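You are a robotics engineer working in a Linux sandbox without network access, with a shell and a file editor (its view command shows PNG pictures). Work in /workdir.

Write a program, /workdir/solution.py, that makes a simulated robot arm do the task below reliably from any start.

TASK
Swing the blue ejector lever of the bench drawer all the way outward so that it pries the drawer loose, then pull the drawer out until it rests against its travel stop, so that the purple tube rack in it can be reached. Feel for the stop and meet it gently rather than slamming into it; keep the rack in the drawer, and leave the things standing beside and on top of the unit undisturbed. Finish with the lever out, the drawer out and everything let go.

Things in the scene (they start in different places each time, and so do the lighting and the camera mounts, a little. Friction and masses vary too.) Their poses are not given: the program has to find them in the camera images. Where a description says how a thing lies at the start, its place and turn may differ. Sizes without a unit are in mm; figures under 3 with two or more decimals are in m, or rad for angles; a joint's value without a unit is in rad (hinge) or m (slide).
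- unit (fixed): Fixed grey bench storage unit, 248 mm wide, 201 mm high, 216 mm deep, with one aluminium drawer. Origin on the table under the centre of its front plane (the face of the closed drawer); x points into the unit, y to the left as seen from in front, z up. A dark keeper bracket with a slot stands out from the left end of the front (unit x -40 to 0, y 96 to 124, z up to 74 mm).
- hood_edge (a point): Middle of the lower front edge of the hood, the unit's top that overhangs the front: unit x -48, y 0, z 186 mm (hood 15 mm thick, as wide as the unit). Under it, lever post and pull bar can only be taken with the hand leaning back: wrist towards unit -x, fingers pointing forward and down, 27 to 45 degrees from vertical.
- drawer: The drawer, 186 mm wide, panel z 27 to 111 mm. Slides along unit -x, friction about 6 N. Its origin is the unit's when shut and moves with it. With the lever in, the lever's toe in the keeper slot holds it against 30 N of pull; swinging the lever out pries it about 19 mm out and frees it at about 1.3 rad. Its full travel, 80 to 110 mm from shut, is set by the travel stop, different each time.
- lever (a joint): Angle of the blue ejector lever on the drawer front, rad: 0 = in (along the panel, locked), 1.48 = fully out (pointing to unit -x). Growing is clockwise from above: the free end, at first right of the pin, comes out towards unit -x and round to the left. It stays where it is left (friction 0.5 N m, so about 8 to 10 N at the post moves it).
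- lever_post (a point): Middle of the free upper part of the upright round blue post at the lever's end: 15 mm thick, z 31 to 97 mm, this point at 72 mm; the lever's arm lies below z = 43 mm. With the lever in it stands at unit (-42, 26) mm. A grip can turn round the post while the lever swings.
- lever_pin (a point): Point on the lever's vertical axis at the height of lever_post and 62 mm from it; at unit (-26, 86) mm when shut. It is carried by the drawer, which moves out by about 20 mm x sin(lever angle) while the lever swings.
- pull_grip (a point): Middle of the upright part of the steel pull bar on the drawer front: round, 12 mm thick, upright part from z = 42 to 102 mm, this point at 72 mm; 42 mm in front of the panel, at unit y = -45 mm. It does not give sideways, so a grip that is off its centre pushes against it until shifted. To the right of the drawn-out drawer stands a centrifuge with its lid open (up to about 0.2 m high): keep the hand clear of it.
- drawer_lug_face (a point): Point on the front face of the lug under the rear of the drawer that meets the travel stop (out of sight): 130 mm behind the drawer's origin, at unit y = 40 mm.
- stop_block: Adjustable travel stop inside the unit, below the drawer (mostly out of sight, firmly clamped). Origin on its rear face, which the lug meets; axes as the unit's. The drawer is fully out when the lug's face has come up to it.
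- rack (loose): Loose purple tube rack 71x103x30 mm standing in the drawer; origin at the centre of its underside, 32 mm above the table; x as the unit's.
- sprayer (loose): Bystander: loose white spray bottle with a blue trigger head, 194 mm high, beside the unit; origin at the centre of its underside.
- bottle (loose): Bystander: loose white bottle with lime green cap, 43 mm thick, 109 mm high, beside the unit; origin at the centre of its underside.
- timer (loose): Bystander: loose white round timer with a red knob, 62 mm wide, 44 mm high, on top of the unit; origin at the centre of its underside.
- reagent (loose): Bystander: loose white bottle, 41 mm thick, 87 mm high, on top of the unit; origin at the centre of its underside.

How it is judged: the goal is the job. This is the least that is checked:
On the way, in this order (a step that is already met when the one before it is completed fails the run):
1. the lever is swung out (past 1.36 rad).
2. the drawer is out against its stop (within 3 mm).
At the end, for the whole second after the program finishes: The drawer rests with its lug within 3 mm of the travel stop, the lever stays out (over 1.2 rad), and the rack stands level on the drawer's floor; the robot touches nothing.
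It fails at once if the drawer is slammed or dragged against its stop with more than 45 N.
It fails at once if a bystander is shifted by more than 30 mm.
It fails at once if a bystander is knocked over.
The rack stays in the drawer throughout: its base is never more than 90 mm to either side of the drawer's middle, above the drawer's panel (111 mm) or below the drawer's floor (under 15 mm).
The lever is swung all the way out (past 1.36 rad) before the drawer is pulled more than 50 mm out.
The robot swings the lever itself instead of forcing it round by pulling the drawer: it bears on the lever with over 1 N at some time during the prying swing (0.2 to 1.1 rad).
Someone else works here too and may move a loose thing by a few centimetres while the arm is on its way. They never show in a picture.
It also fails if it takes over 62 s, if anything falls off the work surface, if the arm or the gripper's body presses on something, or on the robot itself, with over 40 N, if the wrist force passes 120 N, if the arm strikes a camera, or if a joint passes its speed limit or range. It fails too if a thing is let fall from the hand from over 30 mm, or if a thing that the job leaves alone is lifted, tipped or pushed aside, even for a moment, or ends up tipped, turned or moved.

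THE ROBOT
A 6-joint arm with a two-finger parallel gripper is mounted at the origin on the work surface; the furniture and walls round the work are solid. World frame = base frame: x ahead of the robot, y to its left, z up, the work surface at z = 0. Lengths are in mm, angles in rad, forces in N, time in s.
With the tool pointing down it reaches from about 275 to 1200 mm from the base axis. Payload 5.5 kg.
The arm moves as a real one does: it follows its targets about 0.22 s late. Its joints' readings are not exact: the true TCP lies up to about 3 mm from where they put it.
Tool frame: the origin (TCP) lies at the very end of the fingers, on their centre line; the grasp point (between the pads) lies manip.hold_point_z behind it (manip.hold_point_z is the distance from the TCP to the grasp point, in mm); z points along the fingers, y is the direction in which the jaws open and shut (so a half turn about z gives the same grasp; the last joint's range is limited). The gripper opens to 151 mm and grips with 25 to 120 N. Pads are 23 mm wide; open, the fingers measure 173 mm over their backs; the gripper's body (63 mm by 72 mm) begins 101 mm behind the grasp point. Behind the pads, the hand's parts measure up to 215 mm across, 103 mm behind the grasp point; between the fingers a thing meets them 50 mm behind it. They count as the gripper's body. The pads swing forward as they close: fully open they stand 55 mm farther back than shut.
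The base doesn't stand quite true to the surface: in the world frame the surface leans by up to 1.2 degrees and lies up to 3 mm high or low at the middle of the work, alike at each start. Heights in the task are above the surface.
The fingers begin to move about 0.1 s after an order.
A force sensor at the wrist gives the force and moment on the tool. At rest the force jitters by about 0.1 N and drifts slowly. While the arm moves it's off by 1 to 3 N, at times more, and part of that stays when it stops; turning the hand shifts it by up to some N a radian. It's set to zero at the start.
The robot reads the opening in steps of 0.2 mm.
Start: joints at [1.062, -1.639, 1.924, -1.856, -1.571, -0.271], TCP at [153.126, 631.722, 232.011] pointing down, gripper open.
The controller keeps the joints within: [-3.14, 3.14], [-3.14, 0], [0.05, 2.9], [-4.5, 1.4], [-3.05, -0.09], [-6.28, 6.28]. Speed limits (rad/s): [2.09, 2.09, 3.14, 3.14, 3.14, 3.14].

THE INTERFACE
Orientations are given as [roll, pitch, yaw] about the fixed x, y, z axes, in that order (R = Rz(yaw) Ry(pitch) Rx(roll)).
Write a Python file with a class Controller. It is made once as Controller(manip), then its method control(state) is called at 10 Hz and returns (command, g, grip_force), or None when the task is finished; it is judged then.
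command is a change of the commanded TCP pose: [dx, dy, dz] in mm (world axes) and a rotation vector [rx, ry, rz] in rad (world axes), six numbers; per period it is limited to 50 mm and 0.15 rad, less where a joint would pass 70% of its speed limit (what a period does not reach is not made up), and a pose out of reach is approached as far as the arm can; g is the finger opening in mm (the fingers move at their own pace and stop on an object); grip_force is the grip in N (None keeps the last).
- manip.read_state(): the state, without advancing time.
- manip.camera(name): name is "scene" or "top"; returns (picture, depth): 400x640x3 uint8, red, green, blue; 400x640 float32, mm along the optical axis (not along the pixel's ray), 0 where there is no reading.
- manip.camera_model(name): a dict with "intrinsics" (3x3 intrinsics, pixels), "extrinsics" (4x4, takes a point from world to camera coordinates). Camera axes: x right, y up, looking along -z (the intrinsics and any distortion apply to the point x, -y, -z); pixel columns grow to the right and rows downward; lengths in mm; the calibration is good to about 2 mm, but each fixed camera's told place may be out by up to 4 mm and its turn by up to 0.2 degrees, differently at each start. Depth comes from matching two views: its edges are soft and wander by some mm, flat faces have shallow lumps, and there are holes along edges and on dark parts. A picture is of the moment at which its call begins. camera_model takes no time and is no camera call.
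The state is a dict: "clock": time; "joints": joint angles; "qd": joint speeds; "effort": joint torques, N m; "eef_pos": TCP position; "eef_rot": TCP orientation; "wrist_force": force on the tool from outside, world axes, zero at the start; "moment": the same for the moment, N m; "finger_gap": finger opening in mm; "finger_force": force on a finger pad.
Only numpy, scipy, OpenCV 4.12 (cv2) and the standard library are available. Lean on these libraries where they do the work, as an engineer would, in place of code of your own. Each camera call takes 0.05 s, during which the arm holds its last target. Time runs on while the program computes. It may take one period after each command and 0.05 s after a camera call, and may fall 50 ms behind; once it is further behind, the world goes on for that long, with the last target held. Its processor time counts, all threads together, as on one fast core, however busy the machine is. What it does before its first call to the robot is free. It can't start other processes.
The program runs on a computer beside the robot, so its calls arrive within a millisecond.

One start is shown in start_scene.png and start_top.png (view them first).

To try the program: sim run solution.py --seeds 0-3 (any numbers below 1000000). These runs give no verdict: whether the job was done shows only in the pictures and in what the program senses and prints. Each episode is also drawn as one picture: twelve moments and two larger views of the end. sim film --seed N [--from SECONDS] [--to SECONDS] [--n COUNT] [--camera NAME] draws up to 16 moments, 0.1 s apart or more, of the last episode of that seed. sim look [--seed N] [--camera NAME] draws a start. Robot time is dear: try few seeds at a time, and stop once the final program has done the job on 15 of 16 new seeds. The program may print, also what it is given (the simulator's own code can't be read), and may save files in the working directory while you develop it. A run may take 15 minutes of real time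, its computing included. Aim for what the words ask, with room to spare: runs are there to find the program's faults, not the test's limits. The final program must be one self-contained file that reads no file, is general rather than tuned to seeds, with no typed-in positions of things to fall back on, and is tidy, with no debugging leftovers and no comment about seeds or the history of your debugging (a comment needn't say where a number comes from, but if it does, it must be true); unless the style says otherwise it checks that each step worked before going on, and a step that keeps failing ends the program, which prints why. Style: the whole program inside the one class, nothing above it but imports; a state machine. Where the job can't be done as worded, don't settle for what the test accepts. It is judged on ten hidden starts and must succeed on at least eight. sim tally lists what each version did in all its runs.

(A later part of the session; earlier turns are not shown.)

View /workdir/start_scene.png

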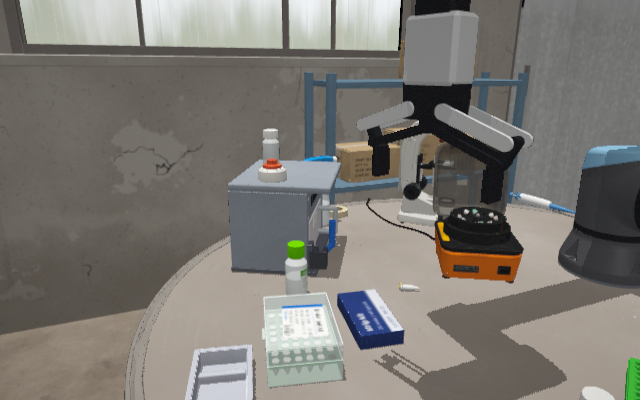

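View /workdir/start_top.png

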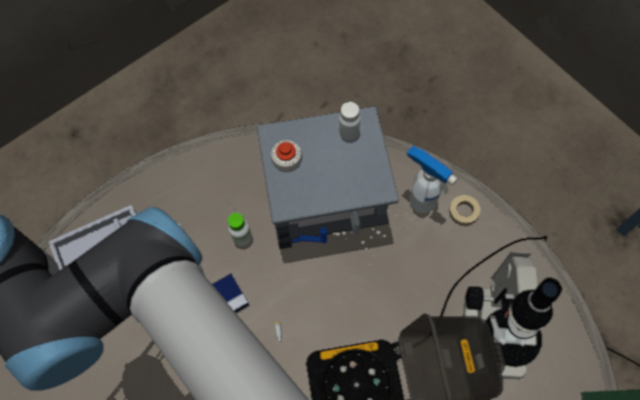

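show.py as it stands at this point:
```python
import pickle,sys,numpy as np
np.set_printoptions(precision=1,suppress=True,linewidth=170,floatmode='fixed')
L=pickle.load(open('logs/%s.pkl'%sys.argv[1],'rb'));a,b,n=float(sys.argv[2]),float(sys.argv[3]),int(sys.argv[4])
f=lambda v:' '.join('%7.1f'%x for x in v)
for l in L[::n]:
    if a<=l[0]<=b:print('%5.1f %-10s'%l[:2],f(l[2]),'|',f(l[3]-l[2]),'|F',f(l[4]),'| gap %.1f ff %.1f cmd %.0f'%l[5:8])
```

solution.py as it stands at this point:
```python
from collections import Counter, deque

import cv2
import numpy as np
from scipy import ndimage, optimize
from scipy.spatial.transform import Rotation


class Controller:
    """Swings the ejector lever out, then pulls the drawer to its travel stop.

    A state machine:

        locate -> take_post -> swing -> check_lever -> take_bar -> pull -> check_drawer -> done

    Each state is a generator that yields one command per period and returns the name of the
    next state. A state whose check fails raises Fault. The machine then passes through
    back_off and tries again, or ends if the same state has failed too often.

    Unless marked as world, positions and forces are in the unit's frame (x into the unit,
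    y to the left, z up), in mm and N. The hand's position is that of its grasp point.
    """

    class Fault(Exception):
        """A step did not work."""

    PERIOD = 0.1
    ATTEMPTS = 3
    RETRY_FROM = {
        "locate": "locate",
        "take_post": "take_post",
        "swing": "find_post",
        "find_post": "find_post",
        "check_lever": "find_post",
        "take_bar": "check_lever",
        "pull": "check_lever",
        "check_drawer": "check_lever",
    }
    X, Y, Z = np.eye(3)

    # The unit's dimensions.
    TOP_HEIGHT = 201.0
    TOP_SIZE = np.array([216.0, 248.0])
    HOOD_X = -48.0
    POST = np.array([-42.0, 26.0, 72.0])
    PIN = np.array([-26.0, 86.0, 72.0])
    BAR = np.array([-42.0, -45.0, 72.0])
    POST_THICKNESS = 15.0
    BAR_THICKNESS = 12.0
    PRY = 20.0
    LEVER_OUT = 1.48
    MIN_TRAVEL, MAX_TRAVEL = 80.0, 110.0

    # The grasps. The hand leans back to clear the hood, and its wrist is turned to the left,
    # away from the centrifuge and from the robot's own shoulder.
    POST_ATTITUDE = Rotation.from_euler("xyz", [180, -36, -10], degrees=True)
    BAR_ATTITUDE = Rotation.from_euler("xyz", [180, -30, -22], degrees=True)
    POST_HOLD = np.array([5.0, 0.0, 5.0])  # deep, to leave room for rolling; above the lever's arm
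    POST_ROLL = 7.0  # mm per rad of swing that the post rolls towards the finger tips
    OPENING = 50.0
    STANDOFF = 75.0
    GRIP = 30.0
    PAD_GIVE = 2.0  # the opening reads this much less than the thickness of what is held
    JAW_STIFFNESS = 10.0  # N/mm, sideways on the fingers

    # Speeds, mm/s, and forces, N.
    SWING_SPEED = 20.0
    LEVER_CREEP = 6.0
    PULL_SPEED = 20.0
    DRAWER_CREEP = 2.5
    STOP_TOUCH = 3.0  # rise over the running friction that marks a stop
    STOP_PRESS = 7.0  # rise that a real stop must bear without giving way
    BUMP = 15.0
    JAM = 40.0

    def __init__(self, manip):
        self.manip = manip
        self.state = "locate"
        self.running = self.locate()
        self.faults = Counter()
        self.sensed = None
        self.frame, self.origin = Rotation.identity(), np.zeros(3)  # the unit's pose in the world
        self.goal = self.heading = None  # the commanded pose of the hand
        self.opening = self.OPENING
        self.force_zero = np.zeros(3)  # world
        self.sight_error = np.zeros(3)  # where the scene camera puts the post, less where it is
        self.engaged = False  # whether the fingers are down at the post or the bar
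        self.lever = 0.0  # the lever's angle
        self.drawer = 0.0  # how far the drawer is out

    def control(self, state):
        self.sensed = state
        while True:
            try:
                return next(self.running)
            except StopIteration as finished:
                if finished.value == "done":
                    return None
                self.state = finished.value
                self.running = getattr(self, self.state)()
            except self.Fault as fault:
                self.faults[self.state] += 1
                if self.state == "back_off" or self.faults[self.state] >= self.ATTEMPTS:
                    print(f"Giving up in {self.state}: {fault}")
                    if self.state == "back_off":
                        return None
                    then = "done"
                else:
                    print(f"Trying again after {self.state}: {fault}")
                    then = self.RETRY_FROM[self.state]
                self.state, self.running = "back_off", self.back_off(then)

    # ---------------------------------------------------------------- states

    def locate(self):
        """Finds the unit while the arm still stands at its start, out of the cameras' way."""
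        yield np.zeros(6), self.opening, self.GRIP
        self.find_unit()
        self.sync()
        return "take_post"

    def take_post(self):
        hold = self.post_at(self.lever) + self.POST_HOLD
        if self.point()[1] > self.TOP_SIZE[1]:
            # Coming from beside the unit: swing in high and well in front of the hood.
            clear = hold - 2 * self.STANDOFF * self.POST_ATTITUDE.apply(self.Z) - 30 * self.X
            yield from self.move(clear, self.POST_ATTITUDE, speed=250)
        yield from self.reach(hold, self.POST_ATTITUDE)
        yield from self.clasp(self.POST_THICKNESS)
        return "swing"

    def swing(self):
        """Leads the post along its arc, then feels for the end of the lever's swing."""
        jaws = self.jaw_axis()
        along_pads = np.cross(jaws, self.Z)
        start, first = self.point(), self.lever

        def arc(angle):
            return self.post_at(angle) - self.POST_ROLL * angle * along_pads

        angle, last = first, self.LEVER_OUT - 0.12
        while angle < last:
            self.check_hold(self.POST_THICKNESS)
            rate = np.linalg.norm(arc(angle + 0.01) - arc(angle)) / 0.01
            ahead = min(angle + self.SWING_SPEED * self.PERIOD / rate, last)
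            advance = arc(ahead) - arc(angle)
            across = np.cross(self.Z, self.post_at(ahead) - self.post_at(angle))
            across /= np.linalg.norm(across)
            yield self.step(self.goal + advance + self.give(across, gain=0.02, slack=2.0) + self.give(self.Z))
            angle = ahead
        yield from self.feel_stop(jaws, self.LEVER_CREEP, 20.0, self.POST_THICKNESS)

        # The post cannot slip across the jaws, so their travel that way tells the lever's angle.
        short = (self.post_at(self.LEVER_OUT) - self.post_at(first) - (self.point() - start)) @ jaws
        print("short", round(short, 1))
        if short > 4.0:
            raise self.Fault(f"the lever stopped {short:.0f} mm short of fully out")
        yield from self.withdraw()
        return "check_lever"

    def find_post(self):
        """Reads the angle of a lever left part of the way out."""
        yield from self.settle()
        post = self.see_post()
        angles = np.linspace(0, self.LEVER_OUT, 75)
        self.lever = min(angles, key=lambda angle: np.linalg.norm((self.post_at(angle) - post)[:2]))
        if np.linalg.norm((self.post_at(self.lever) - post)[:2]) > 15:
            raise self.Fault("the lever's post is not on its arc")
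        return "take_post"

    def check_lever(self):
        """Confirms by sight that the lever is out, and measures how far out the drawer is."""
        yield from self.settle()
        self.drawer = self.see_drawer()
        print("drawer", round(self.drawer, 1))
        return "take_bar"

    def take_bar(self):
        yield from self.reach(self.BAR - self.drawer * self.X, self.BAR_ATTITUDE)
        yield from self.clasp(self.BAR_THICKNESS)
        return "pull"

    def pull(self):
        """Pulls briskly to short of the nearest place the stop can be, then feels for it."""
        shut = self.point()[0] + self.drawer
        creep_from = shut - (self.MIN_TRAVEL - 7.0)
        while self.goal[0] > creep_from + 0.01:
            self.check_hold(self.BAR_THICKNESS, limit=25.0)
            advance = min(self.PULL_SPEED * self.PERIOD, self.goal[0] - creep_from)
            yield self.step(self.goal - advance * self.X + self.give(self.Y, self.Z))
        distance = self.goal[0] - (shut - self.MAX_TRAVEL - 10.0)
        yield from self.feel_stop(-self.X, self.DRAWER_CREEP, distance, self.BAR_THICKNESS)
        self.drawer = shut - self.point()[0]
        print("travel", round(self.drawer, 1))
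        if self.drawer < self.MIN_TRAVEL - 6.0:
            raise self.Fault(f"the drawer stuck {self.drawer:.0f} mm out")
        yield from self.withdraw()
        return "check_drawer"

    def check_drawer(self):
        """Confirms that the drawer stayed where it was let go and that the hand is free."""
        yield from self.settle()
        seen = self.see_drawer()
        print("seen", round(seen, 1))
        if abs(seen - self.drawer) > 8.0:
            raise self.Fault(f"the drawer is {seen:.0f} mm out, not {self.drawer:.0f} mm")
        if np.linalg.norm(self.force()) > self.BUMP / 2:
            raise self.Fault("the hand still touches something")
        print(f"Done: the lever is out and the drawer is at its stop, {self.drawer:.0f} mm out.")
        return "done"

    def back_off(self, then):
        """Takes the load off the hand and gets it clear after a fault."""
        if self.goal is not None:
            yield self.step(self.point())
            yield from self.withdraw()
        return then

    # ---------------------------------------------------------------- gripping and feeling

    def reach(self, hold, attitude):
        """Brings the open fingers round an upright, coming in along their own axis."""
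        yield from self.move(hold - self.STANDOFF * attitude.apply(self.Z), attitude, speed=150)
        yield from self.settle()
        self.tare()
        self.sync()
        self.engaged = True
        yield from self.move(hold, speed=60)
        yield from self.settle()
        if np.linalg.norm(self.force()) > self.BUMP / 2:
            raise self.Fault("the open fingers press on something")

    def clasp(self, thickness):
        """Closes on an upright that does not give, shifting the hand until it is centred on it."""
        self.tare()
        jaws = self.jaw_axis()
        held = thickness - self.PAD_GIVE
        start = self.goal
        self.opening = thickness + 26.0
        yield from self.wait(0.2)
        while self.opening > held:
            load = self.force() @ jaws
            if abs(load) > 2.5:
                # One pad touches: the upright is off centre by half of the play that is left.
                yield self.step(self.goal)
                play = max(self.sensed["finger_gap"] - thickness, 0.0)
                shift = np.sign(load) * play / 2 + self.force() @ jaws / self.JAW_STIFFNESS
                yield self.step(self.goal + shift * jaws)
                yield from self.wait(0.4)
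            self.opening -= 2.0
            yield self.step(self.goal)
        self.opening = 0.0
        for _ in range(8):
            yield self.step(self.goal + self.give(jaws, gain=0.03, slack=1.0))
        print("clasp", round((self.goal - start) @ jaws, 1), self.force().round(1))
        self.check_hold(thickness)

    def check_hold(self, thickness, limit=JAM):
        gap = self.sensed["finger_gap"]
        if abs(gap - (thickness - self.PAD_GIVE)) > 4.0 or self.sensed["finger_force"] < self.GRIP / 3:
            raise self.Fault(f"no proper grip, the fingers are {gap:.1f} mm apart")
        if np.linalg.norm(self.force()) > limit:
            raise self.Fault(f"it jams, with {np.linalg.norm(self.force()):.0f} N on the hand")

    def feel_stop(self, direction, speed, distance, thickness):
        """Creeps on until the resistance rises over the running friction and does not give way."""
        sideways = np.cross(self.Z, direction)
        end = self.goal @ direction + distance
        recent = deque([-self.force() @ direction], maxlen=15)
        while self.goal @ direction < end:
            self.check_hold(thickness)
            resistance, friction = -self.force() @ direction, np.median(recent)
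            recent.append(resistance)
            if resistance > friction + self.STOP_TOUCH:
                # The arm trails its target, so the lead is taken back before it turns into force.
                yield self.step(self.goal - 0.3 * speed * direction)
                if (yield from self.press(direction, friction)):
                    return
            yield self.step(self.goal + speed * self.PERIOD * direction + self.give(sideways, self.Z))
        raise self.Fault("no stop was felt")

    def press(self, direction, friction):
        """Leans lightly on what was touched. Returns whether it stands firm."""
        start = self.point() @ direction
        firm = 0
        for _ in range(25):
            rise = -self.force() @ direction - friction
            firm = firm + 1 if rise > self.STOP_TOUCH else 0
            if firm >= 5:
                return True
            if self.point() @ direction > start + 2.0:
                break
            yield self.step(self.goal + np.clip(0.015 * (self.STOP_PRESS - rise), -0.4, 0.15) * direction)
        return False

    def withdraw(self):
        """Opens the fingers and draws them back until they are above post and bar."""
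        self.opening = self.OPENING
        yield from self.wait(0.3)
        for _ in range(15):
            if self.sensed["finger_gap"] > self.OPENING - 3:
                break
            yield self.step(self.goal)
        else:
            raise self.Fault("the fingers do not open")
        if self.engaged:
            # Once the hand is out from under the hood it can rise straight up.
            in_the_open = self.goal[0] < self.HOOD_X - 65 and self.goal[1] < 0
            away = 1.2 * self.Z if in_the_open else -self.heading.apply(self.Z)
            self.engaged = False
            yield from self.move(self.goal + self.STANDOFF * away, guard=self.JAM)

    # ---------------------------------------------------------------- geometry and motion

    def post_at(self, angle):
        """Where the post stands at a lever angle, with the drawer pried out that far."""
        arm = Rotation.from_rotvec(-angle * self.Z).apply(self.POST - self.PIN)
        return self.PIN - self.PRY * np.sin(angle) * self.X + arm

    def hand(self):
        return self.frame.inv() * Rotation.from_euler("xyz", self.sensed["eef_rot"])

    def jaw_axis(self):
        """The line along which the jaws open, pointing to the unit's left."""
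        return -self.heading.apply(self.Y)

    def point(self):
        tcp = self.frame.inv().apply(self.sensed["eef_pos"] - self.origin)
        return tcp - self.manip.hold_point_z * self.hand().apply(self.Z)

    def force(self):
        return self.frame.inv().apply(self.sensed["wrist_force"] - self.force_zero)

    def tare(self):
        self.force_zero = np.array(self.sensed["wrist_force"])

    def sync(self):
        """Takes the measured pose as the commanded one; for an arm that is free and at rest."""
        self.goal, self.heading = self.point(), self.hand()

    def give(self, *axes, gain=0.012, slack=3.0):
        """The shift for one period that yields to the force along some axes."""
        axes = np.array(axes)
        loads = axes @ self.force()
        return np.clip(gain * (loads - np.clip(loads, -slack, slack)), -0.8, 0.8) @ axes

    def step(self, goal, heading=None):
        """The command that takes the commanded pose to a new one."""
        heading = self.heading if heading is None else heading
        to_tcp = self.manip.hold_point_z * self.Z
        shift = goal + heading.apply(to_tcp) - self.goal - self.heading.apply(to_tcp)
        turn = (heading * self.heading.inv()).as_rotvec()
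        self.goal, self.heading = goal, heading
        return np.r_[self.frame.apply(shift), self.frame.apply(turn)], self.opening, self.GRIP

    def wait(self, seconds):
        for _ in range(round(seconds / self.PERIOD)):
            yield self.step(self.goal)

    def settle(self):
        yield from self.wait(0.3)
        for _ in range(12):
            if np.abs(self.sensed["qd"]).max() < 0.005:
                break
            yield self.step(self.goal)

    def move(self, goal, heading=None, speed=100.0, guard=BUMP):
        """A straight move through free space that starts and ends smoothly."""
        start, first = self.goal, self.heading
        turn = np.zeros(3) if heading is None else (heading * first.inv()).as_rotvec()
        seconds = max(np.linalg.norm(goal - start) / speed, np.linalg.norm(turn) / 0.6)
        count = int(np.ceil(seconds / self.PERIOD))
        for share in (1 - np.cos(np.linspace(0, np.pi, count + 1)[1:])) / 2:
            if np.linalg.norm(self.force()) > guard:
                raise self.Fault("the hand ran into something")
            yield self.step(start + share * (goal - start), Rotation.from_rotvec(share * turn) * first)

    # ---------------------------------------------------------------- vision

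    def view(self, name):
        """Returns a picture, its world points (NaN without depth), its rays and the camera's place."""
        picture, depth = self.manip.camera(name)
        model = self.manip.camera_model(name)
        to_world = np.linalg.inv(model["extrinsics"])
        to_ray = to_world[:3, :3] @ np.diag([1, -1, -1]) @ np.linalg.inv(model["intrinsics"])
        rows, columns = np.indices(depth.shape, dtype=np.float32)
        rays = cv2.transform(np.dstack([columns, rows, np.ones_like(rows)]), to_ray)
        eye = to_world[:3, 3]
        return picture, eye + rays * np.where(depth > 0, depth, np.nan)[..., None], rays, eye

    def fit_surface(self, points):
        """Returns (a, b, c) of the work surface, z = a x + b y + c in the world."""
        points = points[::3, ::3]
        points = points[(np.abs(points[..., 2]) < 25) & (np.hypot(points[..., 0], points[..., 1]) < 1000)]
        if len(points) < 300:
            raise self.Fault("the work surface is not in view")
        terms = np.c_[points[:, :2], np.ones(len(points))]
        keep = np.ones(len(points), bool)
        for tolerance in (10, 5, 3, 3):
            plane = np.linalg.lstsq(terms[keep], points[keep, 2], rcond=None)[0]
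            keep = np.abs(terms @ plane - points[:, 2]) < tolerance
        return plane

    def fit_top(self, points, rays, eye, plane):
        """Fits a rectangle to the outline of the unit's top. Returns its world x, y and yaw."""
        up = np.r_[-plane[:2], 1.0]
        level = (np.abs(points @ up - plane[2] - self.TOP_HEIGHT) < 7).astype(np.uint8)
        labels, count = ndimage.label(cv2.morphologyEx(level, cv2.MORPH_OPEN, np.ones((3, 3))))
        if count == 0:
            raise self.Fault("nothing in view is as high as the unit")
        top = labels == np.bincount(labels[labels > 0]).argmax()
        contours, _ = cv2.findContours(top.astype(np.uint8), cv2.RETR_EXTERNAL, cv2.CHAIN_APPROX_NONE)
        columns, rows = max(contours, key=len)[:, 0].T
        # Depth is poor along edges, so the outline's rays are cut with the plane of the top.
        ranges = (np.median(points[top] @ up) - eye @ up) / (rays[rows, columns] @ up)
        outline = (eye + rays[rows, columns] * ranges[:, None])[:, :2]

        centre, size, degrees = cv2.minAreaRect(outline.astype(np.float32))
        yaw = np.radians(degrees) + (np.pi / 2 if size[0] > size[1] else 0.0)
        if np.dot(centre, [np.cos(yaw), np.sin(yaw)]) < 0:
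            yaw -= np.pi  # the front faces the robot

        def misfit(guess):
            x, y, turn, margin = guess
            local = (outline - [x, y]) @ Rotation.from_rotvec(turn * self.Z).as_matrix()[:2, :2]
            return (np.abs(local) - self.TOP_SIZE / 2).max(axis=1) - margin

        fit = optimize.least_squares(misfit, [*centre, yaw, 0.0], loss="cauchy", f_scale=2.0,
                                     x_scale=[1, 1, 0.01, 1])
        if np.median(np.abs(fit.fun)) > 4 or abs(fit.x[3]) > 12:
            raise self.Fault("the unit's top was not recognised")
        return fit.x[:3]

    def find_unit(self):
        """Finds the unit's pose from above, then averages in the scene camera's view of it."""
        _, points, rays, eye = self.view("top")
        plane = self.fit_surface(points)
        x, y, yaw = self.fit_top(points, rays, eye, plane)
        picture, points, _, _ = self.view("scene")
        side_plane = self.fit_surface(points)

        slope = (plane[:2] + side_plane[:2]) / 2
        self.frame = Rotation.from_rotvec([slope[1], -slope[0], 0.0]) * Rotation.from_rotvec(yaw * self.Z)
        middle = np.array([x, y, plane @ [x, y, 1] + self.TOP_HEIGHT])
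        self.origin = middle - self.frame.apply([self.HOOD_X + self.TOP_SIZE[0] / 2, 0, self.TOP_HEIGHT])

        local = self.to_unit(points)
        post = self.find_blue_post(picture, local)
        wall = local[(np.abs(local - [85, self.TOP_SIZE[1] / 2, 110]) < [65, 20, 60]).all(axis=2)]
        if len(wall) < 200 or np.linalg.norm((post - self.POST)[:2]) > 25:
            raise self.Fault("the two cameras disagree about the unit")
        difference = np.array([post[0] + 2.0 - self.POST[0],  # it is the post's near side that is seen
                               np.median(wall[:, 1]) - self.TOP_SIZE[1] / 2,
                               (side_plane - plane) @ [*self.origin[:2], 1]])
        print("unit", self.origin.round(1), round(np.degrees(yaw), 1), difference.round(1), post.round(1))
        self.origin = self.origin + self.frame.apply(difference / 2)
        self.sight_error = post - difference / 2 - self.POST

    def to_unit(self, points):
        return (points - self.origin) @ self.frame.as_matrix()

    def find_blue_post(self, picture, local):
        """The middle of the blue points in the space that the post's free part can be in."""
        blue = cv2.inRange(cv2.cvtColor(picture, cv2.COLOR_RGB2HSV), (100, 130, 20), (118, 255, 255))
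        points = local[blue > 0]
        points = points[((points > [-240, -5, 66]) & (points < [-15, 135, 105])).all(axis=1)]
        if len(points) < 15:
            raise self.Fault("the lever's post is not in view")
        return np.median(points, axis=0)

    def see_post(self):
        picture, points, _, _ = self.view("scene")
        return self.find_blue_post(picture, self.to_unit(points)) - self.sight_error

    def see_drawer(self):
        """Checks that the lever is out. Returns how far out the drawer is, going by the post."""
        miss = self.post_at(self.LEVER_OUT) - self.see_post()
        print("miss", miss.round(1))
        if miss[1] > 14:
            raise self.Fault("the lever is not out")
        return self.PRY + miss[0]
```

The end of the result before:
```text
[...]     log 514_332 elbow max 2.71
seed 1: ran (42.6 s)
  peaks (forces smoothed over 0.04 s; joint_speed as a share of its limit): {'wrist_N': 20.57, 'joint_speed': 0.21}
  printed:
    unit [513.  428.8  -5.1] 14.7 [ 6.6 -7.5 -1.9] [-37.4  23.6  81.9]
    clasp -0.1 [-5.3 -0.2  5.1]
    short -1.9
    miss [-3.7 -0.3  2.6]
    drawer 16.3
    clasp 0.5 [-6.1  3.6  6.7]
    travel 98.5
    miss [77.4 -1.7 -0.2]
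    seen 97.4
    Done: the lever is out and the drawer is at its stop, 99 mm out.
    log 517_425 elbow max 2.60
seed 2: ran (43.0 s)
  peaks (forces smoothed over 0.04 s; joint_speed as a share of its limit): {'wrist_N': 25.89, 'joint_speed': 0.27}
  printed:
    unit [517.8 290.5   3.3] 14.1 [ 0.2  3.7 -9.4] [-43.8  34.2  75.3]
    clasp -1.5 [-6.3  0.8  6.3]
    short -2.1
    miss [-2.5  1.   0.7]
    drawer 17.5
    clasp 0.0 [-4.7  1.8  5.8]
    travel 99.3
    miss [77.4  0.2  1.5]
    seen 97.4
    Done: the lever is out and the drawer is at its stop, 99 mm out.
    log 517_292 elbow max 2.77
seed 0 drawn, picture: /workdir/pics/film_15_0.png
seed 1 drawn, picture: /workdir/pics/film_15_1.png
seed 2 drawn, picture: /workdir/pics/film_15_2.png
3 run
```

```bash
cd /workdir; python3 show.py 517_292 7 19 2; python3 show.py 517_292 38 43 1;  python3 show.py 514_332 5.5 10 1
```

View /workdir/pics/film_15_2.png

```text
  7.0 take_post    -37.0    26.0    76.9 |    -0.0    -0.0     0.1 |F    -0.0     0.1    -0.0 | gap 23.0 ff 0.0 cmd 19
  7.2 take_post    -37.0    26.0    76.9 |    -0.0    -0.0     0.1 |F    -0.0    -0.0     0.1 | gap 19.0 ff 0.0 cmd 15
  7.4 take_post    -37.1    25.3    77.0 |     0.0     0.5     0.0 |F    -6.5    -8.7     6.3 | gap 15.2 ff 5.0 cmd 0
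  7.6 take_post    -37.1    25.1    77.1 |    -0.1    -0.0    -0.1 |F   -11.8    -9.5    11.5 | gap 13.6 ff 29.9 cmd 0
  7.8 take_post    -37.1    25.0    77.1 |    -0.1    -0.3    -0.1 |F    -9.5    -5.0     9.1 | gap 13.6 ff 29.5 cmd 0
  8.0 take_post    -37.2    24.8    77.1 |    -0.1    -0.2    -0.1 |F    -7.4    -1.3     7.3 | gap 13.6 ff 29.2 cmd 0
  8.2 swing        -37.2    24.7    77.1 |    -2.0     0.2    -0.0 |F    -6.3     0.8     6.3 | gap 13.6 ff 29.1 cmd 0
  8.4 swing        -37.7    24.9    77.3 |    -5.4     1.0    -0.2 |F     6.6     0.4    -3.0 | gap 13.4 ff 29.8 cmd 0
  8.6 swing        -40.5    25.3    77.4 |    -6.5     1.6    -0.4 |F    11.1    -1.9    -6.3 | gap 13.4 ff 30.0 cmd 0
  8.8 swing        -44.1    26.1    77.4 |    -6.7     1.9    -0.5 |F    11.8    -2.7    -6.2 | gap 13.4 ff 30.1 cmd 0
  9.0 swing        -47.9    27.2    77.4 |    -6.7     2.1    -0.6 |F    11.1    -2.5    -5.4 | gap 13.4 ff 30.1 cmd 0
  9.2 swing        -51.7    28.3    77.4 |    -6.7     2.4    -0.6 |F    11.2    -4.0    -5.0 | gap 13.4 ff 30.1 cmd 0
  9.4 swing        -55.4    29.6    77.4 |    -6.6     2.6    -0.6 |F    10.8    -4.3    -3.9 | gap 13.4 ff 30.0 cmd 0
  9.6 swing        -59.1    31.0    77.4 |    -6.6     2.9    -0.6 |F    10.2    -5.8    -3.5 | gap 13.4 ff 30.0 cmd 0
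  9.8 swing        -62.8    32.5    77.4 |    -6.5     3.2    -0.6 |F    10.1    -6.5    -2.9 | gap 13.4 ff 29.9 cmd 0
 10.0 swing        -66.4    34.1    77.4 |    -6.4     3.4    -0.6 |F     9.4    -7.1    -2.0 | gap 13.4 ff 29.9 cmd 0
 10.2 swing        -69.9    35.9    77.4 |    -6.3     3.7    -0.6 |F     8.6    -8.3    -1.5 | gap 13.4 ff 29.9 cmd 0
 10.4 swing        -73.4    37.8    77.4 |    -6.1     4.0    -0.6 |F     8.1    -8.9    -1.1 | gap 13.4 ff 29.8 cmd 0
 10.6 swing        -76.8    39.8    77.4 |    -6.0     4.2    -0.6 |F     7.6    -9.8    -0.4 | gap 13.4 ff 29.8 cmd 0
 10.8 swing        -80.2    42.0    77.4 |    -5.8     4.5    -0.6 |F     6.9   -10.7     0.4 | gap 13.4 ff 29.8 cmd 0
 11.0 swing        -83.5    44.2    77.4 |    -5.7     4.7    -0.6 |F     6.4   -11.4     0.6 | gap 13.4 ff 29.7 cmd 0
 11.2 swing        -86.6    46.7    77.3 |    -5.5     4.9    -0.6 |F     6.3   -11.1     1.0 | gap 13.2 ff 29.7 cmd 0
 11.4 swing        -89.7    49.3    77.3 |    -5.2     5.2    -0.5 |F     6.1   -11.4     1.1 | gap 13.2 ff 29.8 cmd 0
 11.6 swing        -92.6    52.0    77.3 |    -5.0     5.4    -0.5 |F     5.8   -11.1     0.8 | gap 13.2 ff 29.8 cmd 0
 11.8 swing        -95.4    54.9    77.3 |    -4.7     5.6    -0.5 |F     6.1   -11.1     1.0 | gap 13.2 ff 29.8 cmd 0
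 12.0 swing        -98.0    57.9    77.3 |    -4.4     5.8    -0.5 |F     5.9   -11.3     1.3 | gap 13.2 ff 29.8 cmd 0
 12.2 swing       -100.5    61.0    77.3 |    -4.1     6.0    -0.5 |F     6.4   -11.5     0.7 | gap 13.2 ff 29.8 cmd 0
 12.4 swing       -102.7    64.3    77.3 |    -3.8     6.2    -0.5 |F     5.9   -11.2     1.1 | gap 13.1 ff 29.8 cmd 0
 12.6 swing       -104.8    67.7    77.2 |    -3.4     6.5    -0.4 |F     5.7   -11.7     0.8 | gap 13.1 ff 29.9 cmd 0
 12.8 swing       -106.6    71.2    77.2 |    -3.0     6.6    -0.4 |F     6.4   -11.4     0.6 | gap 13.1 ff 29.8 cmd 0
 13.0 swing       -108.2    74.9    77.2 |    -2.6     6.8    -0.4 |F     6.1   -12.1     0.5 | gap 13.1 ff 29.8 cmd 0
 13.2 swing       -109.6    78.6    77.2 |    -2.1     7.0    -0.4 |F     5.7   -12.2     0.8 | gap 13.1 ff 29.9 cmd 0
 13.4 swing       -110.6    82.4    77.2 |    -1.5     6.7    -0.4 |F     5.7   -12.7     1.3 | gap 12.9 ff 29.9 cmd 0
 13.6 swing       -111.2    86.1    77.2 |    -0.5     4.2    -0.4 |F     5.8   -12.9     1.0 | gap 12.9 ff 29.9 cmd 0
 13.8 swing       -111.4    88.3    77.1 |    -0.1     3.1    -0.3 |F     0.6   -13.1     4.6 | gap 12.9 ff 30.4 cmd 0
 14.0 swing       -111.4    89.6    77.0 |     0.1     3.0    -0.1 |F    -5.8   -14.0     9.5 | gap 12.9 ff 31.2 cmd 0
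 14.2 swing       -111.3    90.8    77.0 |     0.2     3.0     0.1 |F    -5.8   -13.5     8.7 | gap 12.9 ff 30.9 cmd 0
 14.4 swing       -111.2    92.0    77.0 |     0.3     3.0     0.2 |F    -5.5   -13.8     8.1 | gap 12.9 ff 30.7 cmd 0
 14.6 swing       -111.0    93.2    77.1 |     0.3     3.0     0.2 |F    -6.3   -13.6     8.0 | gap 12.9 ff 30.5 cmd 0
 14.8 swing       -110.9    94.4    77.1 |     0.4     3.0     0.3 |F    -5.6   -13.3     6.3 | gap 12.9 ff 30.1 cmd 0
 15.0 swing       -110.8    95.5    77.1 |     0.5     3.0     0.3 |F    -5.8   -13.4     6.2 | gap 12.9 ff 29.9 cmd 0
 15.2 swing       -110.6    96.7    77.2 |     0.5     3.0     0.4 |F    -5.5   -12.9     5.2 | gap 12.9 ff 29.6 cmd 0
 15.4 swing       -110.5    97.9    77.2 |     0.6     3.0     0.4 |F    -5.5   -13.2     5.1 | gap 12.9 ff 29.5 cmd 0
 15.6 swing       -110.3    98.7    77.1 |     0.2     1.0     0.5 |F    -5.8   -19.0     5.8 | gap 12.9 ff 29.7 cmd 0
 15.8 swing       -110.3    98.7    77.1 |     0.2     1.0     0.5 |F    -4.0   -19.3     4.6 | gap 12.9 ff 29.6 cmd 0
 16.0 swing       -110.3    98.5    77.2 |     0.2     1.4     0.4 |F    -1.7   -15.2     1.8 | gap 12.9 ff 29.8 cmd 0
 16.2 swing       -110.3    98.5    77.2 |     0.3     1.6     0.4 |F    -1.6   -15.3     2.0 | gap 12.9 ff 29.8 cmd 0
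 16.4 swing       -110.3    98.6    77.2 |     0.3     1.6     0.4 |F    -2.8   -15.9     2.9 | gap 12.9 ff 30.1 cmd 0
 16.6 swing       -110.3    98.7    77.2 |     0.3     1.7     0.4 |F    -3.5   -17.1     3.6 | gap 12.9 ff 30.2 cmd 0
 16.8 swing       -110.3    98.7    77.2 |     0.3     1.7     0.4 |F    -4.0   -18.1     4.1 | gap 12.9 ff 30.3 cmd 0
 17.0 swing       -110.3    98.8    77.2 |     0.3     1.7     0.4 |F    -4.3   -18.9     4.4 | gap 12.9 ff 30.4 cmd 50
 17.2 swing       -110.0   100.2    77.4 |     0.1     0.3     0.2 |F    -0.1     0.3    -0.1 | gap 27.1 ff 0.0 cmd 50
 17.4 swing       -109.9   100.5    77.6 |    -1.7     0.3     2.4 |F    -0.1     0.1    -0.2 | gap 49.9 ff 0.0 cmd 50
 17.6 swing       -110.7   100.6    78.6 |   -12.6     2.2    17.8 |F     0.7    -0.2    -0.4 | gap 49.9 ff 0.0 cmd 50
 17.8 swing       -117.4   101.8    87.9 |   -22.6     3.9    31.6 |F     0.2    -0.3    -0.6 | gap 49.9 ff 0.0 cmd 50
 18.0 swing       -130.7   104.5   107.0 |   -21.0     3.4    29.0 |F    -0.2    -0.1    -0.0 | gap 49.9 ff 0.0 cmd 50
 18.2 check_lever  -144.3   107.0   126.2 |    -9.1     1.2    12.1 |F    -0.1    -0.4     0.5 | gap 49.9 ff 0.0 cmd 50
 18.4 check_lever  -151.2   108.0   135.7 |    -2.2     0.1     2.6 |F    -0.2     0.0     0.0 | gap 49.9 ff 0.0 cmd 50
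 18.6 check_lever  -153.0   108.1   137.8 |    -0.4    -0.0     0.5 |F     0.0     0.2    -0.4 | gap 49.9 ff 0.0 cmd 50
 18.8 take_bar    -153.3   108.1   138.2 |     1.1    -2.8     0.1 |F     0.1     0.1    -0.2 | gap 49.9 ff 0.0 cmd 50
 38.0 pull        -139.7   -44.8    72.8 |    -1.6    -0.1    -0.8 |F     6.1     2.9     1.1 | gap 10.4 ff 30.3 cmd 0
 38.1 pull        -140.0   -44.8    72.8 |    -1.6    -0.1    -0.8 |F     6.2     2.9     1.1 | gap 10.4 ff 30.3 cmd 0
 38.2 pull        -140.2   -44.8    72.8 |    -1.6    -0.1    -0.8 |F     5.9     3.0     1.2 | gap 10.4 ff 30.3 cmd 0
 38.4 pull        -140.5   -44.8    72.8 |    -1.6    -0.2    -0.8 |F     6.1     3.0     1.1 | gap 10.4 ff 30.3 cmd 0
 38.5 pull        -140.7   -44.8    72.8 |    -1.6    -0.1    -0.8 |F     6.0     2.9     1.0 | gap 10.4 ff 30.3 cmd 0
 38.5 pull        -141.0   -44.8    72.8 |    -1.6    -0.2    -0.8 |F     6.0     3.0     1.1 | gap 10.4 ff 30.3 cmd 0
 38.6 pull        -141.1   -44.8    72.8 |    -0.7    -0.2    -0.8 |F    16.6     1.9    -7.6 | gap 10.2 ff 29.9 cmd 0
 38.8 pull        -141.2   -44.8    72.9 |    -0.5    -0.2    -0.9 |F    23.6     1.1   -13.4 | gap 10.2 ff 30.1 cmd 0
 38.9 pull        -141.1   -44.8    72.8 |    -0.5    -0.2    -0.9 |F    16.3     1.9    -7.5 | gap 10.2 ff 31.4 cmd 0
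 39.0 pull        -141.0   -44.8    72.8 |    -0.7    -0.1    -0.8 |F     7.1     2.8     0.3 | gap 10.2 ff 33.0 cmd 0
 39.0 pull        -141.0   -44.9    72.8 |    -0.9    -0.1    -0.8 |F     1.8     3.3     4.9 | gap 10.2 ff 34.0 cmd 0
 39.1 pull        -141.0   -44.8    72.8 |    -1.1    -0.1    -0.8 |F     0.8     3.4     5.7 | gap 10.2 ff 34.2 cmd 0
 39.2 pull        -141.0   -44.8    72.8 |    -1.2    -0.1    -0.8 |F     4.0     2.9     3.1 | gap 10.2 ff 33.5 cmd 0
 39.4 pull        -141.0   -44.8    72.8 |    -1.2    -0.1    -0.8 |F     9.2     2.3    -1.2 | gap 10.2 ff 32.7 cmd 0
 39.5 pull        -141.1   -44.8    72.8 |    -1.1    -0.2    -0.8 |F    14.1     1.8    -5.3 | gap 10.2 ff 31.8 cmd 0
 39.5 pull        -141.1   -44.8    72.8 |    -1.0    -0.2    -0.9 |F    17.5     1.6    -8.3 | gap 10.2 ff 31.2 cmd 0
 39.6 pull        -141.2   -44.8    72.9 |    -0.9    -0.2    -0.9 |F    18.9     1.5    -9.4 | gap 10.2 ff 30.9 cmd 0
 39.8 pull        -141.2   -44.8    72.8 |    -0.9    -0.2    -0.9 |F    18.3     1.6    -8.9 | gap 10.2 ff 31.0 cmd 50
 39.9 pull        -141.1   -44.8    72.8 |    -0.9    -0.2    -0.8 |F    16.1     1.8    -7.2 | gap 10.2 ff 31.4 cmd 50
 40.0 pull        -141.9   -45.1    72.1 |    -0.1     0.1    -0.1 |F    -0.3     0.0    -0.1 | gap 24.6 ff 0.0 cmd 50
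 40.0 pull        -142.0   -45.1    72.0 |    -0.0     0.1     0.0 |F    -0.2    -0.1     0.0 | gap 40.5 ff 0.0 cmd 50
 40.1 pull        -142.0   -45.1    72.0 |    -0.0     0.1     2.7 |F    -0.1    -0.2    -0.1 | gap 49.9 ff 0.0 cmd 50
 40.2 pull        -142.0   -45.1    72.1 |    -0.0     0.1    10.5 |F     0.1    -0.1    -0.3 | gap 49.9 ff 0.0 cmd 50
 40.4 pull        -142.1   -45.1    73.2 |     0.0     0.1    21.3 |F    -0.0    -0.1    -0.8 | gap 49.9 ff 0.0 cmd 50
 40.5 pull        -142.1   -45.1    76.9 |     0.0     0.1    32.2 |F     0.0     0.4    -1.0 | gap 49.9 ff 0.0 cmd 50
 40.5 pull        -142.0   -45.1    84.3 |    -0.1     0.1    40.5 |F    -0.0     0.1    -0.9 | gap 49.9 ff 0.0 cmd 50
 40.6 pull        -141.7   -45.0    95.1 |    -0.4     0.1    44.4 |F     0.3     0.3    -0.7 | gap 49.9 ff 0.0 cmd 50
 40.8 pull        -141.4   -45.0   108.2 |    -0.6     0.1    43.2 |F     0.1     0.2     0.5 | gap 49.9 ff 0.0 cmd 50
 40.9 pull        -141.2   -45.0   122.4 |    -0.8     0.1    36.8 |F     0.4    -0.4     0.2 | gap 49.9 ff 0.0 cmd 50
 41.0 pull        -141.2   -45.0   135.9 |    -0.8     0.1    26.0 |F     0.4    -0.0     0.1 | gap 49.9 ff 0.0 cmd 50
 41.0 check_drawer  -141.3   -45.0   147.2 |    -0.7     0.0    14.8 |F    -0.4    -0.2     0.3 | gap 49.9 ff 0.0 cmd 50
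 41.1 check_drawer  -141.5   -45.0   154.8 |    -0.6     0.1     7.2 |F     0.0     0.3     0.4 | gap 49.9 ff 0.0 cmd 50
 41.2 check_drawer  -141.7   -45.0   158.9 |    -0.4     0.1     3.1 |F    -0.1    -0.2     0.5 | gap 49.9 ff 0.0 cmd 50
 41.4 check_drawer  -141.9   -45.0   160.6 |    -0.2     0.1     1.3 |F     0.1    -0.1    -0.1 | gap 49.9 ff 0.0 cmd 50
 41.5 check_drawer  -141.9   -45.1   161.4 |    -0.1     0.1     0.5 |F    -0.0    -0.1    -0.3 | gap 49.9 ff 0.0 cmd 50
 41.5 check_drawer  -142.0   -45.1   161.8 |    -0.1     0.1     0.2 |F     0.1    -0.4    -0.2 | gap 49.9 ff 0.0 cmd 50
 41.6 check_drawer  -142.0   -45.1   161.9 |    -0.1     0.1     0.1 |F    -0.0    -0.1    -0.3 | gap 49.9 ff 0.0 cmd 50
  5.5 take_post    -37.2    26.0    77.3 |     0.2    -0.0    -0.3 |F    -0.1     0.1     0.1 | gap 49.9 ff 0.0 cmd 50
  5.6 take_post    -37.0    26.0    77.1 |     0.0     0.0    -0.1 |F    -0.0     0.1     0.1 | gap 49.9 ff 0.0 cmd 50
  5.7 take_post    -36.9    26.0    77.0 |    -0.1    -0.0     0.0 |F     0.0     0.0     0.0 | gap 49.9 ff 0.0 cmd 41
  5.8 take_post    -36.9    26.0    76.9 |    -0.1     0.0     0.1 |F     0.1    -0.0    -0.0 | gap 49.9 ff 0.0 cmd 41
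  5.9 take_post    -36.9    26.0    76.9 |    -0.1     0.0     0.1 |F     0.1    -0.1     0.0 | gap 41.1 ff 0.0 cmd 39
  6.0 take_post    -36.9    26.0    76.9 |    -0.1     0.0     0.1 |F     0.2    -0.1     0.1 | gap 41.1 ff 0.0 cmd 37
  6.1 take_post    -36.9    26.0    76.9 |    -0.1     0.0     0.1 |F     0.1     0.1     0.1 | gap 39.0 ff 0.0 cmd 35
  6.2 take_post    -36.9    26.0    76.9 |    -0.1     0.0     0.1 |F     0.1    -0.0     0.0 | gap 37.1 ff 0.0 cmd 33
  6.3 take_post    -36.9    26.0    76.9 |    -0.1     0.0     0.1 |F     0.1    -0.0     0.0 | gap 34.9 ff 0.0 cmd 31
  6.4 take_post    -36.9    26.0    76.9 |    -0.1     0.0     0.1 |F     0.1    -0.1    -0.0 | gap 33.0 ff 0.0 cmd 29
  6.5 take_post    -36.9    26.0    76.9 |    -0.1     0.0     0.1 |F     0.2     0.0     0.0 | gap 30.9 ff 0.0 cmd 27
  6.6 take_post    -36.9    26.0    76.9 |    -0.1     0.0     0.1 |F     0.1    -0.1     0.1 | gap 29.0 ff 0.0 cmd 25
  6.7 take_post    -36.9    26.0    76.9 |    -0.1     0.0     0.1 |F     0.1    -0.0    -0.0 | gap 27.1 ff 0.0 cmd 23
  6.8 take_post    -36.9    26.0    76.9 |    -0.1     0.0     0.1 |F     0.1     0.0     0.1 | gap 25.0 ff 0.0 cmd 21
  6.9 take_post    -36.9    26.0    76.9 |    -0.1     0.0     0.1 |F    -0.0    -0.1     0.1 | gap 23.0 ff 0.0 cmd 19
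  7.0 take_post    -36.9    26.0    76.9 |    -0.1    -0.0     0.1 |F     0.1     0.1     0.0 | gap 20.9 ff 0.0 cmd 17
  7.1 take_post    -36.8    26.5    77.0 |    -0.2    -0.5     0.0 |F    -0.1     6.1    -0.2 | gap 19.0 ff 3.0 cmd 17
  7.2 take_post    -36.8    27.0    77.0 |     0.2     1.2    -0.0 |F     0.5    12.5    -1.2 | gap 17.1 ff 6.2 cmd 17
  7.3 take_post    -36.8    27.2    77.0 |     0.2     1.1    -0.0 |F     0.2    11.5    -0.9 | gap 17.1 ff 5.8 cmd 17
  7.4 take_post    -36.7    27.6    77.0 |     0.1     0.7     0.0 |F    -2.1     6.2     1.6 | gap 17.1 ff 2.9 cmd 17
  7.5 take_post    -36.6    27.9    77.0 |    -0.0     0.4     0.0 |F    -0.9     1.9     1.0 | gap 17.1 ff 0.9 cmd 17
  7.6 take_post    -36.5    28.0    76.9 |    -0.1     0.2     0.1 |F     0.1     0.2     0.1 | gap 17.1 ff 0.1 cmd 17
  7.7 take_post    -36.5    28.1    76.9 |    -0.1     0.1     0.1 |F     0.2    -0.0    -0.0 | gap 17.1 ff 0.0 cmd 15
  7.8 take_post    -36.5    28.2    76.9 |    -0.1     0.1     0.1 |F     0.4     0.1    -0.0 | gap 17.1 ff 0.0 cmd 13
  7.9 take_post    -36.4    28.6    76.9 |    -0.1    -0.3     0.1 |F     0.1     4.8    -0.2 | gap 15.0 ff 2.3 cmd 0
  8.0 take_post    -36.5    28.7    77.0 |    -0.1    -0.2    -0.0 |F    -4.3     4.9     4.0 | gap 13.6 ff 24.0 cmd 0
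  8.1 take_post    -36.5    28.7    77.0 |    -0.1    -0.2    -0.0 |F    -5.5     4.4     5.4 | gap 13.4 ff 30.7 cmd 0
  8.2 take_post    -36.5    28.8    77.0 |    -0.1    -0.2    -0.0 |F    -5.9     3.6     5.7 | gap 13.4 ff 30.7 cmd 0
  8.3 take_post    -36.5    28.8    77.0 |    -0.1    -0.2    -0.0 |F    -6.2     3.0     6.0 | gap 13.4 ff 30.7 cmd 0
  8.4 take_post    -36.5    28.8    77.0 |    -0.1    -0.2    -0.0 |F    -6.6     2.5     6.3 | gap 13.4 ff 30.8 cmd 0
  8.5 take_post    -36.5    28.8    77.0 |    -0.1    -0.2    -0.0 |F    -6.7     2.2     6.6 | gap 13.4 ff 30.8 cmd 0
  8.6 take_post    -36.4    28.8    77.0 |    -0.1    -0.2    -0.0 |F    -6.8     2.0     6.7 | gap 13.4 ff 30.9 cmd 0
  8.7 swing        -36.5    28.8    77.0 |    -2.0     0.2     0.0 |F    -6.8     1.9     6.7 | gap 13.4 ff 30.9 cmd 0
  8.8 swing        -36.5    28.8    77.1 |    -3.9     0.6     0.0 |F    -4.9     1.8     5.5 | gap 13.4 ff 30.6 cmd 0
  8.9 swing        -36.9    29.0    77.3 |    -5.5     1.0    -0.2 |F     6.5     1.1    -2.9 | gap 13.2 ff 29.9 cmd 0
  9.0 swing        -38.2    29.1    77.3 |    -6.2     1.3    -0.2 |F     8.0    -1.1    -3.1 | gap 13.2 ff 29.9 cmd 0
  9.1 swing        -39.7    29.4    77.3 |    -6.5     1.6    -0.3 |F    10.3    -1.5    -5.3 | gap 13.2 ff 30.0 cmd 0
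  9.2 swing        -41.5    29.7    77.4 |    -6.7     1.8    -0.4 |F    12.2    -2.5    -6.4 | gap 13.2 ff 30.2 cmd 0
  9.3 swing        -43.3    30.2    77.4 |    -6.7     1.9    -0.4 |F    11.9    -2.4    -6.1 | gap 13.2 ff 30.2 cmd 0
  9.4 swing        -45.2    30.7    77.4 |    -6.7     2.0    -0.4 |F    11.6    -2.4    -5.6 | gap 13.2 ff 30.2 cmd 0
  9.5 swing        -47.1    31.2    77.4 |    -6.7     2.2    -0.4 |F    11.4    -3.8    -5.1 | gap 13.2 ff 30.1 cmd 0
  9.6 swing        -49.0    31.8    77.4 |    -6.7     2.3    -0.5 |F    11.8    -4.4    -4.4 | gap 13.2 ff 30.1 cmd 0
  9.7 swing        -50.9    32.3    77.4 |    -6.7     2.4    -0.5 |F    11.4    -4.7    -4.4 | gap 13.2 ff 30.1 cmd 0
  9.8 swing        -52.8    32.9    77.3 |    -6.7     2.6    -0.5 |F    10.9    -5.3    -3.7 | gap 13.2 ff 30.1 cmd 0
  9.9 swing        -54.7    33.6    77.3 |    -6.7     2.7    -0.5 |F    10.4    -5.1    -3.6 | gap 13.2 ff 30.1 cmd 0
 10.0 swing        -56.5    34.2    77.3 |    -6.6     2.9    -0.5 |F    10.5    -6.0    -3.3 | gap 13.2 ff 30.0 cmd 0
```

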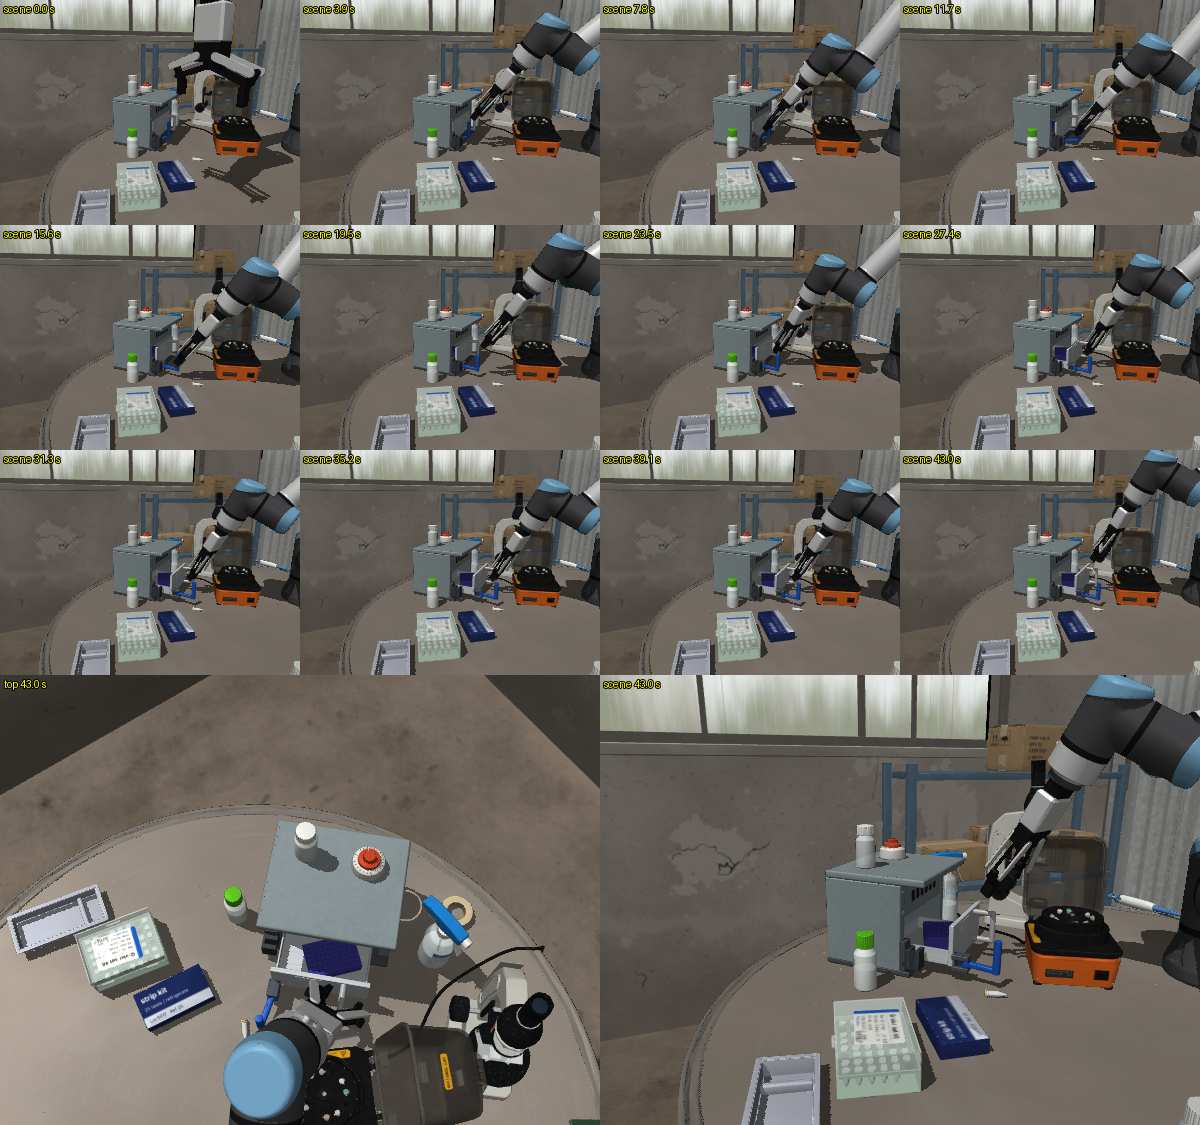

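```bash
cd /workdir; python3 - <<'E'
s=open('solution.py').read()
def rep(a,b):
    global s
    assert s.count(a)==1,a
    s=s.replace(a,b)
rep('''        hold = self.post_at(self.lever) + self.POST_HOLD
        if self.point()[1] > self.TOP_SIZE[1]:
            # Coming from beside the unit: swing in high and well in front of the hood.
''','''        hold = self.post_at(self.lever) + self.POST_HOLD + self.touch_error
        if np.linalg.norm(self.goal - hold) > 3 * self.STANDOFF:
            # From afar, come in high and well in front of the hood.
''')
rep('''        yield from self.clasp(self.POST_THICKNESS)
''','''        yield from self.clasp(self.POST_THICKNESS)
        if self.lever == 0:
            self.touch_error = self.touch_error + self.point() - hold
''')
rep('''        start, first = self.point(), self.lever
''','')
rep("angle, last = first, self","angle, last = self.lever, self")
rep('''self.feel_stop(jaws, self.LEVER_CREEP, 20.0, self.POST_THICKNESS)''','''self.feel_stop(self.Y, 20.0, self.POST_THICKNESS, **self.LEVER_FEEL)''')
rep('''        # The post cannot slip across the jaws, so their travel that way tells the lever's angle.
        short = (self.post_at(self.LEVER_OUT) - self.post_at(first) - (self.point() - start)) @ jaws
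''','''        # The post cannot slip along the jaws' axis, so the hand's place on it tells the lever's angle.
        short = (self.post_at(self.LEVER_OUT) + self.POST_HOLD + self.touch_error - self.point()) @ jaws
''')
rep("self.BAR - self.drawer * self.X, self","self.BAR - self.drawer * self.X + self.touch_error, self")
rep("self.feel_stop(-self.X, self.DRAWER_CREEP, distance, self.BAR_THICKNESS)","self.feel_stop(-self.X, distance, self.BAR_THICKNESS, **self.DRAWER_FEEL)")
rep('''    # Speeds, mm/s, and forces, N.
    SWING_SPEED = 20.0
    LEVER_CREEP = 6.0
    PULL_SPEED = 20.0
    DRAWER_CREEP = 2.5
    STOP_TOUCH = 3.0  # rise over the running friction that marks a stop
    STOP_PRESS = 7.0  # rise that a real stop must bear without giving way
''','''    # Speeds in mm/s, forces in N, stiffness (of arm and grip against the stop) in N/mm.
    SWING_SPEED = 20.0
    PULL_SPEED = 20.0
    LEVER_FEEL = dict(speed=6.0, stiffness=10.0, least_friction=10.0)
    DRAWER_FEEL = dict(speed=2.5, stiffness=40.0, least_friction=6.0)
    STOP_TOUCH = 3.0  # rise over the running friction that marks a stop
    STOP_PRESS = 6.0  # rise that a real stop must bear without giving way
''')
rep('''        self.engaged = False  # whether''','''        self.touch_error = np.zeros(3)  # where the fingers found the post, less where it was expected
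        self.engaged = False  # whether''')
rep("def feel_stop(self, direction, speed, distance, thickness):","def feel_stop(self, direction, distance, thickness, speed, stiffness, least_friction):")
rep("resistance, friction = -self.force() @ direction, np.median(recent)","resistance, friction = -self.force() @ direction, max(np.median(recent), least_friction)")
rep("0.3 * speed * direction","0.22 * speed * direction")
rep("self.press(direction, friction))","self.press(direction, friction, stiffness))")
rep('''    def press(self, direction, friction):''','''    def press(self, direction, friction, stiffness):''')
rep('''            firm = firm + 1 if rise > self.STOP_TOUCH else 0
            if firm >= 5:''','''            firm = firm + 1 if rise > self.STOP_PRESS else 0
            if firm >= 4:''')
rep("start + 2.0:","start + 1.5:")
rep("self.goal + np.clip(0.015 * (self.STOP_PRESS - rise), -0.4, 0.15) * direction)","self.goal + 0.2 * (1.4 * self.STOP_PRESS - rise) / stiffness * direction)")
rep('''            in_the_open = self.goal[0] < self.HOOD_X - 65 and self.goal[1] < 0
            away = 1.2 * self.Z if in_the_open else -self.heading.apply(self.Z)
            self.engaged = False
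            yield from self.move(self.goal + self.STANDOFF * away, guard=self.JAM)''','''            in_the_open = self.goal[0] < self.HOOD_X - 50
            away = self.RISE * self.Z if in_the_open else -self.STANDOFF * self.heading.apply(self.Z)
            self.engaged = False
            yield from self.move(self.goal + away, guard=self.JAM)''')
rep("    GRIP = 30.0\n","    RISE = 90.0\n    GRIP = 30.0\n")
open('solution.py','w').write(s)
E
cat solution.py > touch.py; cat >> touch.py <<'E'

_C=Controller
class Controller(_C):
    def take_post(self):
        A=Rotation.from_euler("xyz",[180,-36,0],degrees=True); self.opening=0
        yield from self.move(np.array([-150.,-8,200]),A,speed=250)
        yield from self.move(np.array([-36.,-8,100]),speed=120)
        yield from self.settle(); self.tare()
        while self.force()[0]>-3: yield self.step(self.goal+.5*self.X)
        print('panel touched at x',(self.point()[0]+19.9).round(1))
        yield from self.move(self.goal-20*self.X,guard=60)
        return 'done'
E
sim run touch.py --seeds 0-3 | grep -v drawn
```

```text
seed 0: ran (10.2 s)
  peaks (forces smoothed over 0.04 s; joint_speed as a share of its limit): {'wrist_N': 14.61, 'joint_speed': 0.28}
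  printed:
    unit [514.4 333.7   5.9] 11.8 [ -1.1  -1.4 -10.1] [-45.1  26.6  76.2]
    panel touched at x 4.7
seed 1: ran (9.5 s)
  peaks (forces smoothed over 0.04 s; joint_speed as a share of its limit): {'wrist_N': 12.65, 'joint_speed': 0.23}
  printed:
    unit [513.  428.8  -5.1] 14.7 [ 6.6 -7.5 -1.9] [-37.4  23.6  81.9]
    panel touched at x 2.2
seed 2: ran (9.6 s)
  peaks (forces smoothed over 0.04 s; joint_speed as a share of its limit): {'wrist_N': 16.08, 'joint_speed': 0.36}
  printed:
    unit [517.8 290.5   3.3] 14.1 [ 0.2  3.7 -9.4] [-43.8  34.2  75.3]
    panel touched at x 2.2
seed 3: ran (9.8 s)
  peaks (forces smoothed over 0.04 s; joint_speed as a share of its limit): {'wrist_N': 6.1, 'joint_speed': 0.23}
  printed:
    unit [496.6 404.7  -1. ] 13.4 [4.5 6.1 0.6] [-39.5  36.2  80.2]
    panel touched at x 3.3
4 run
```

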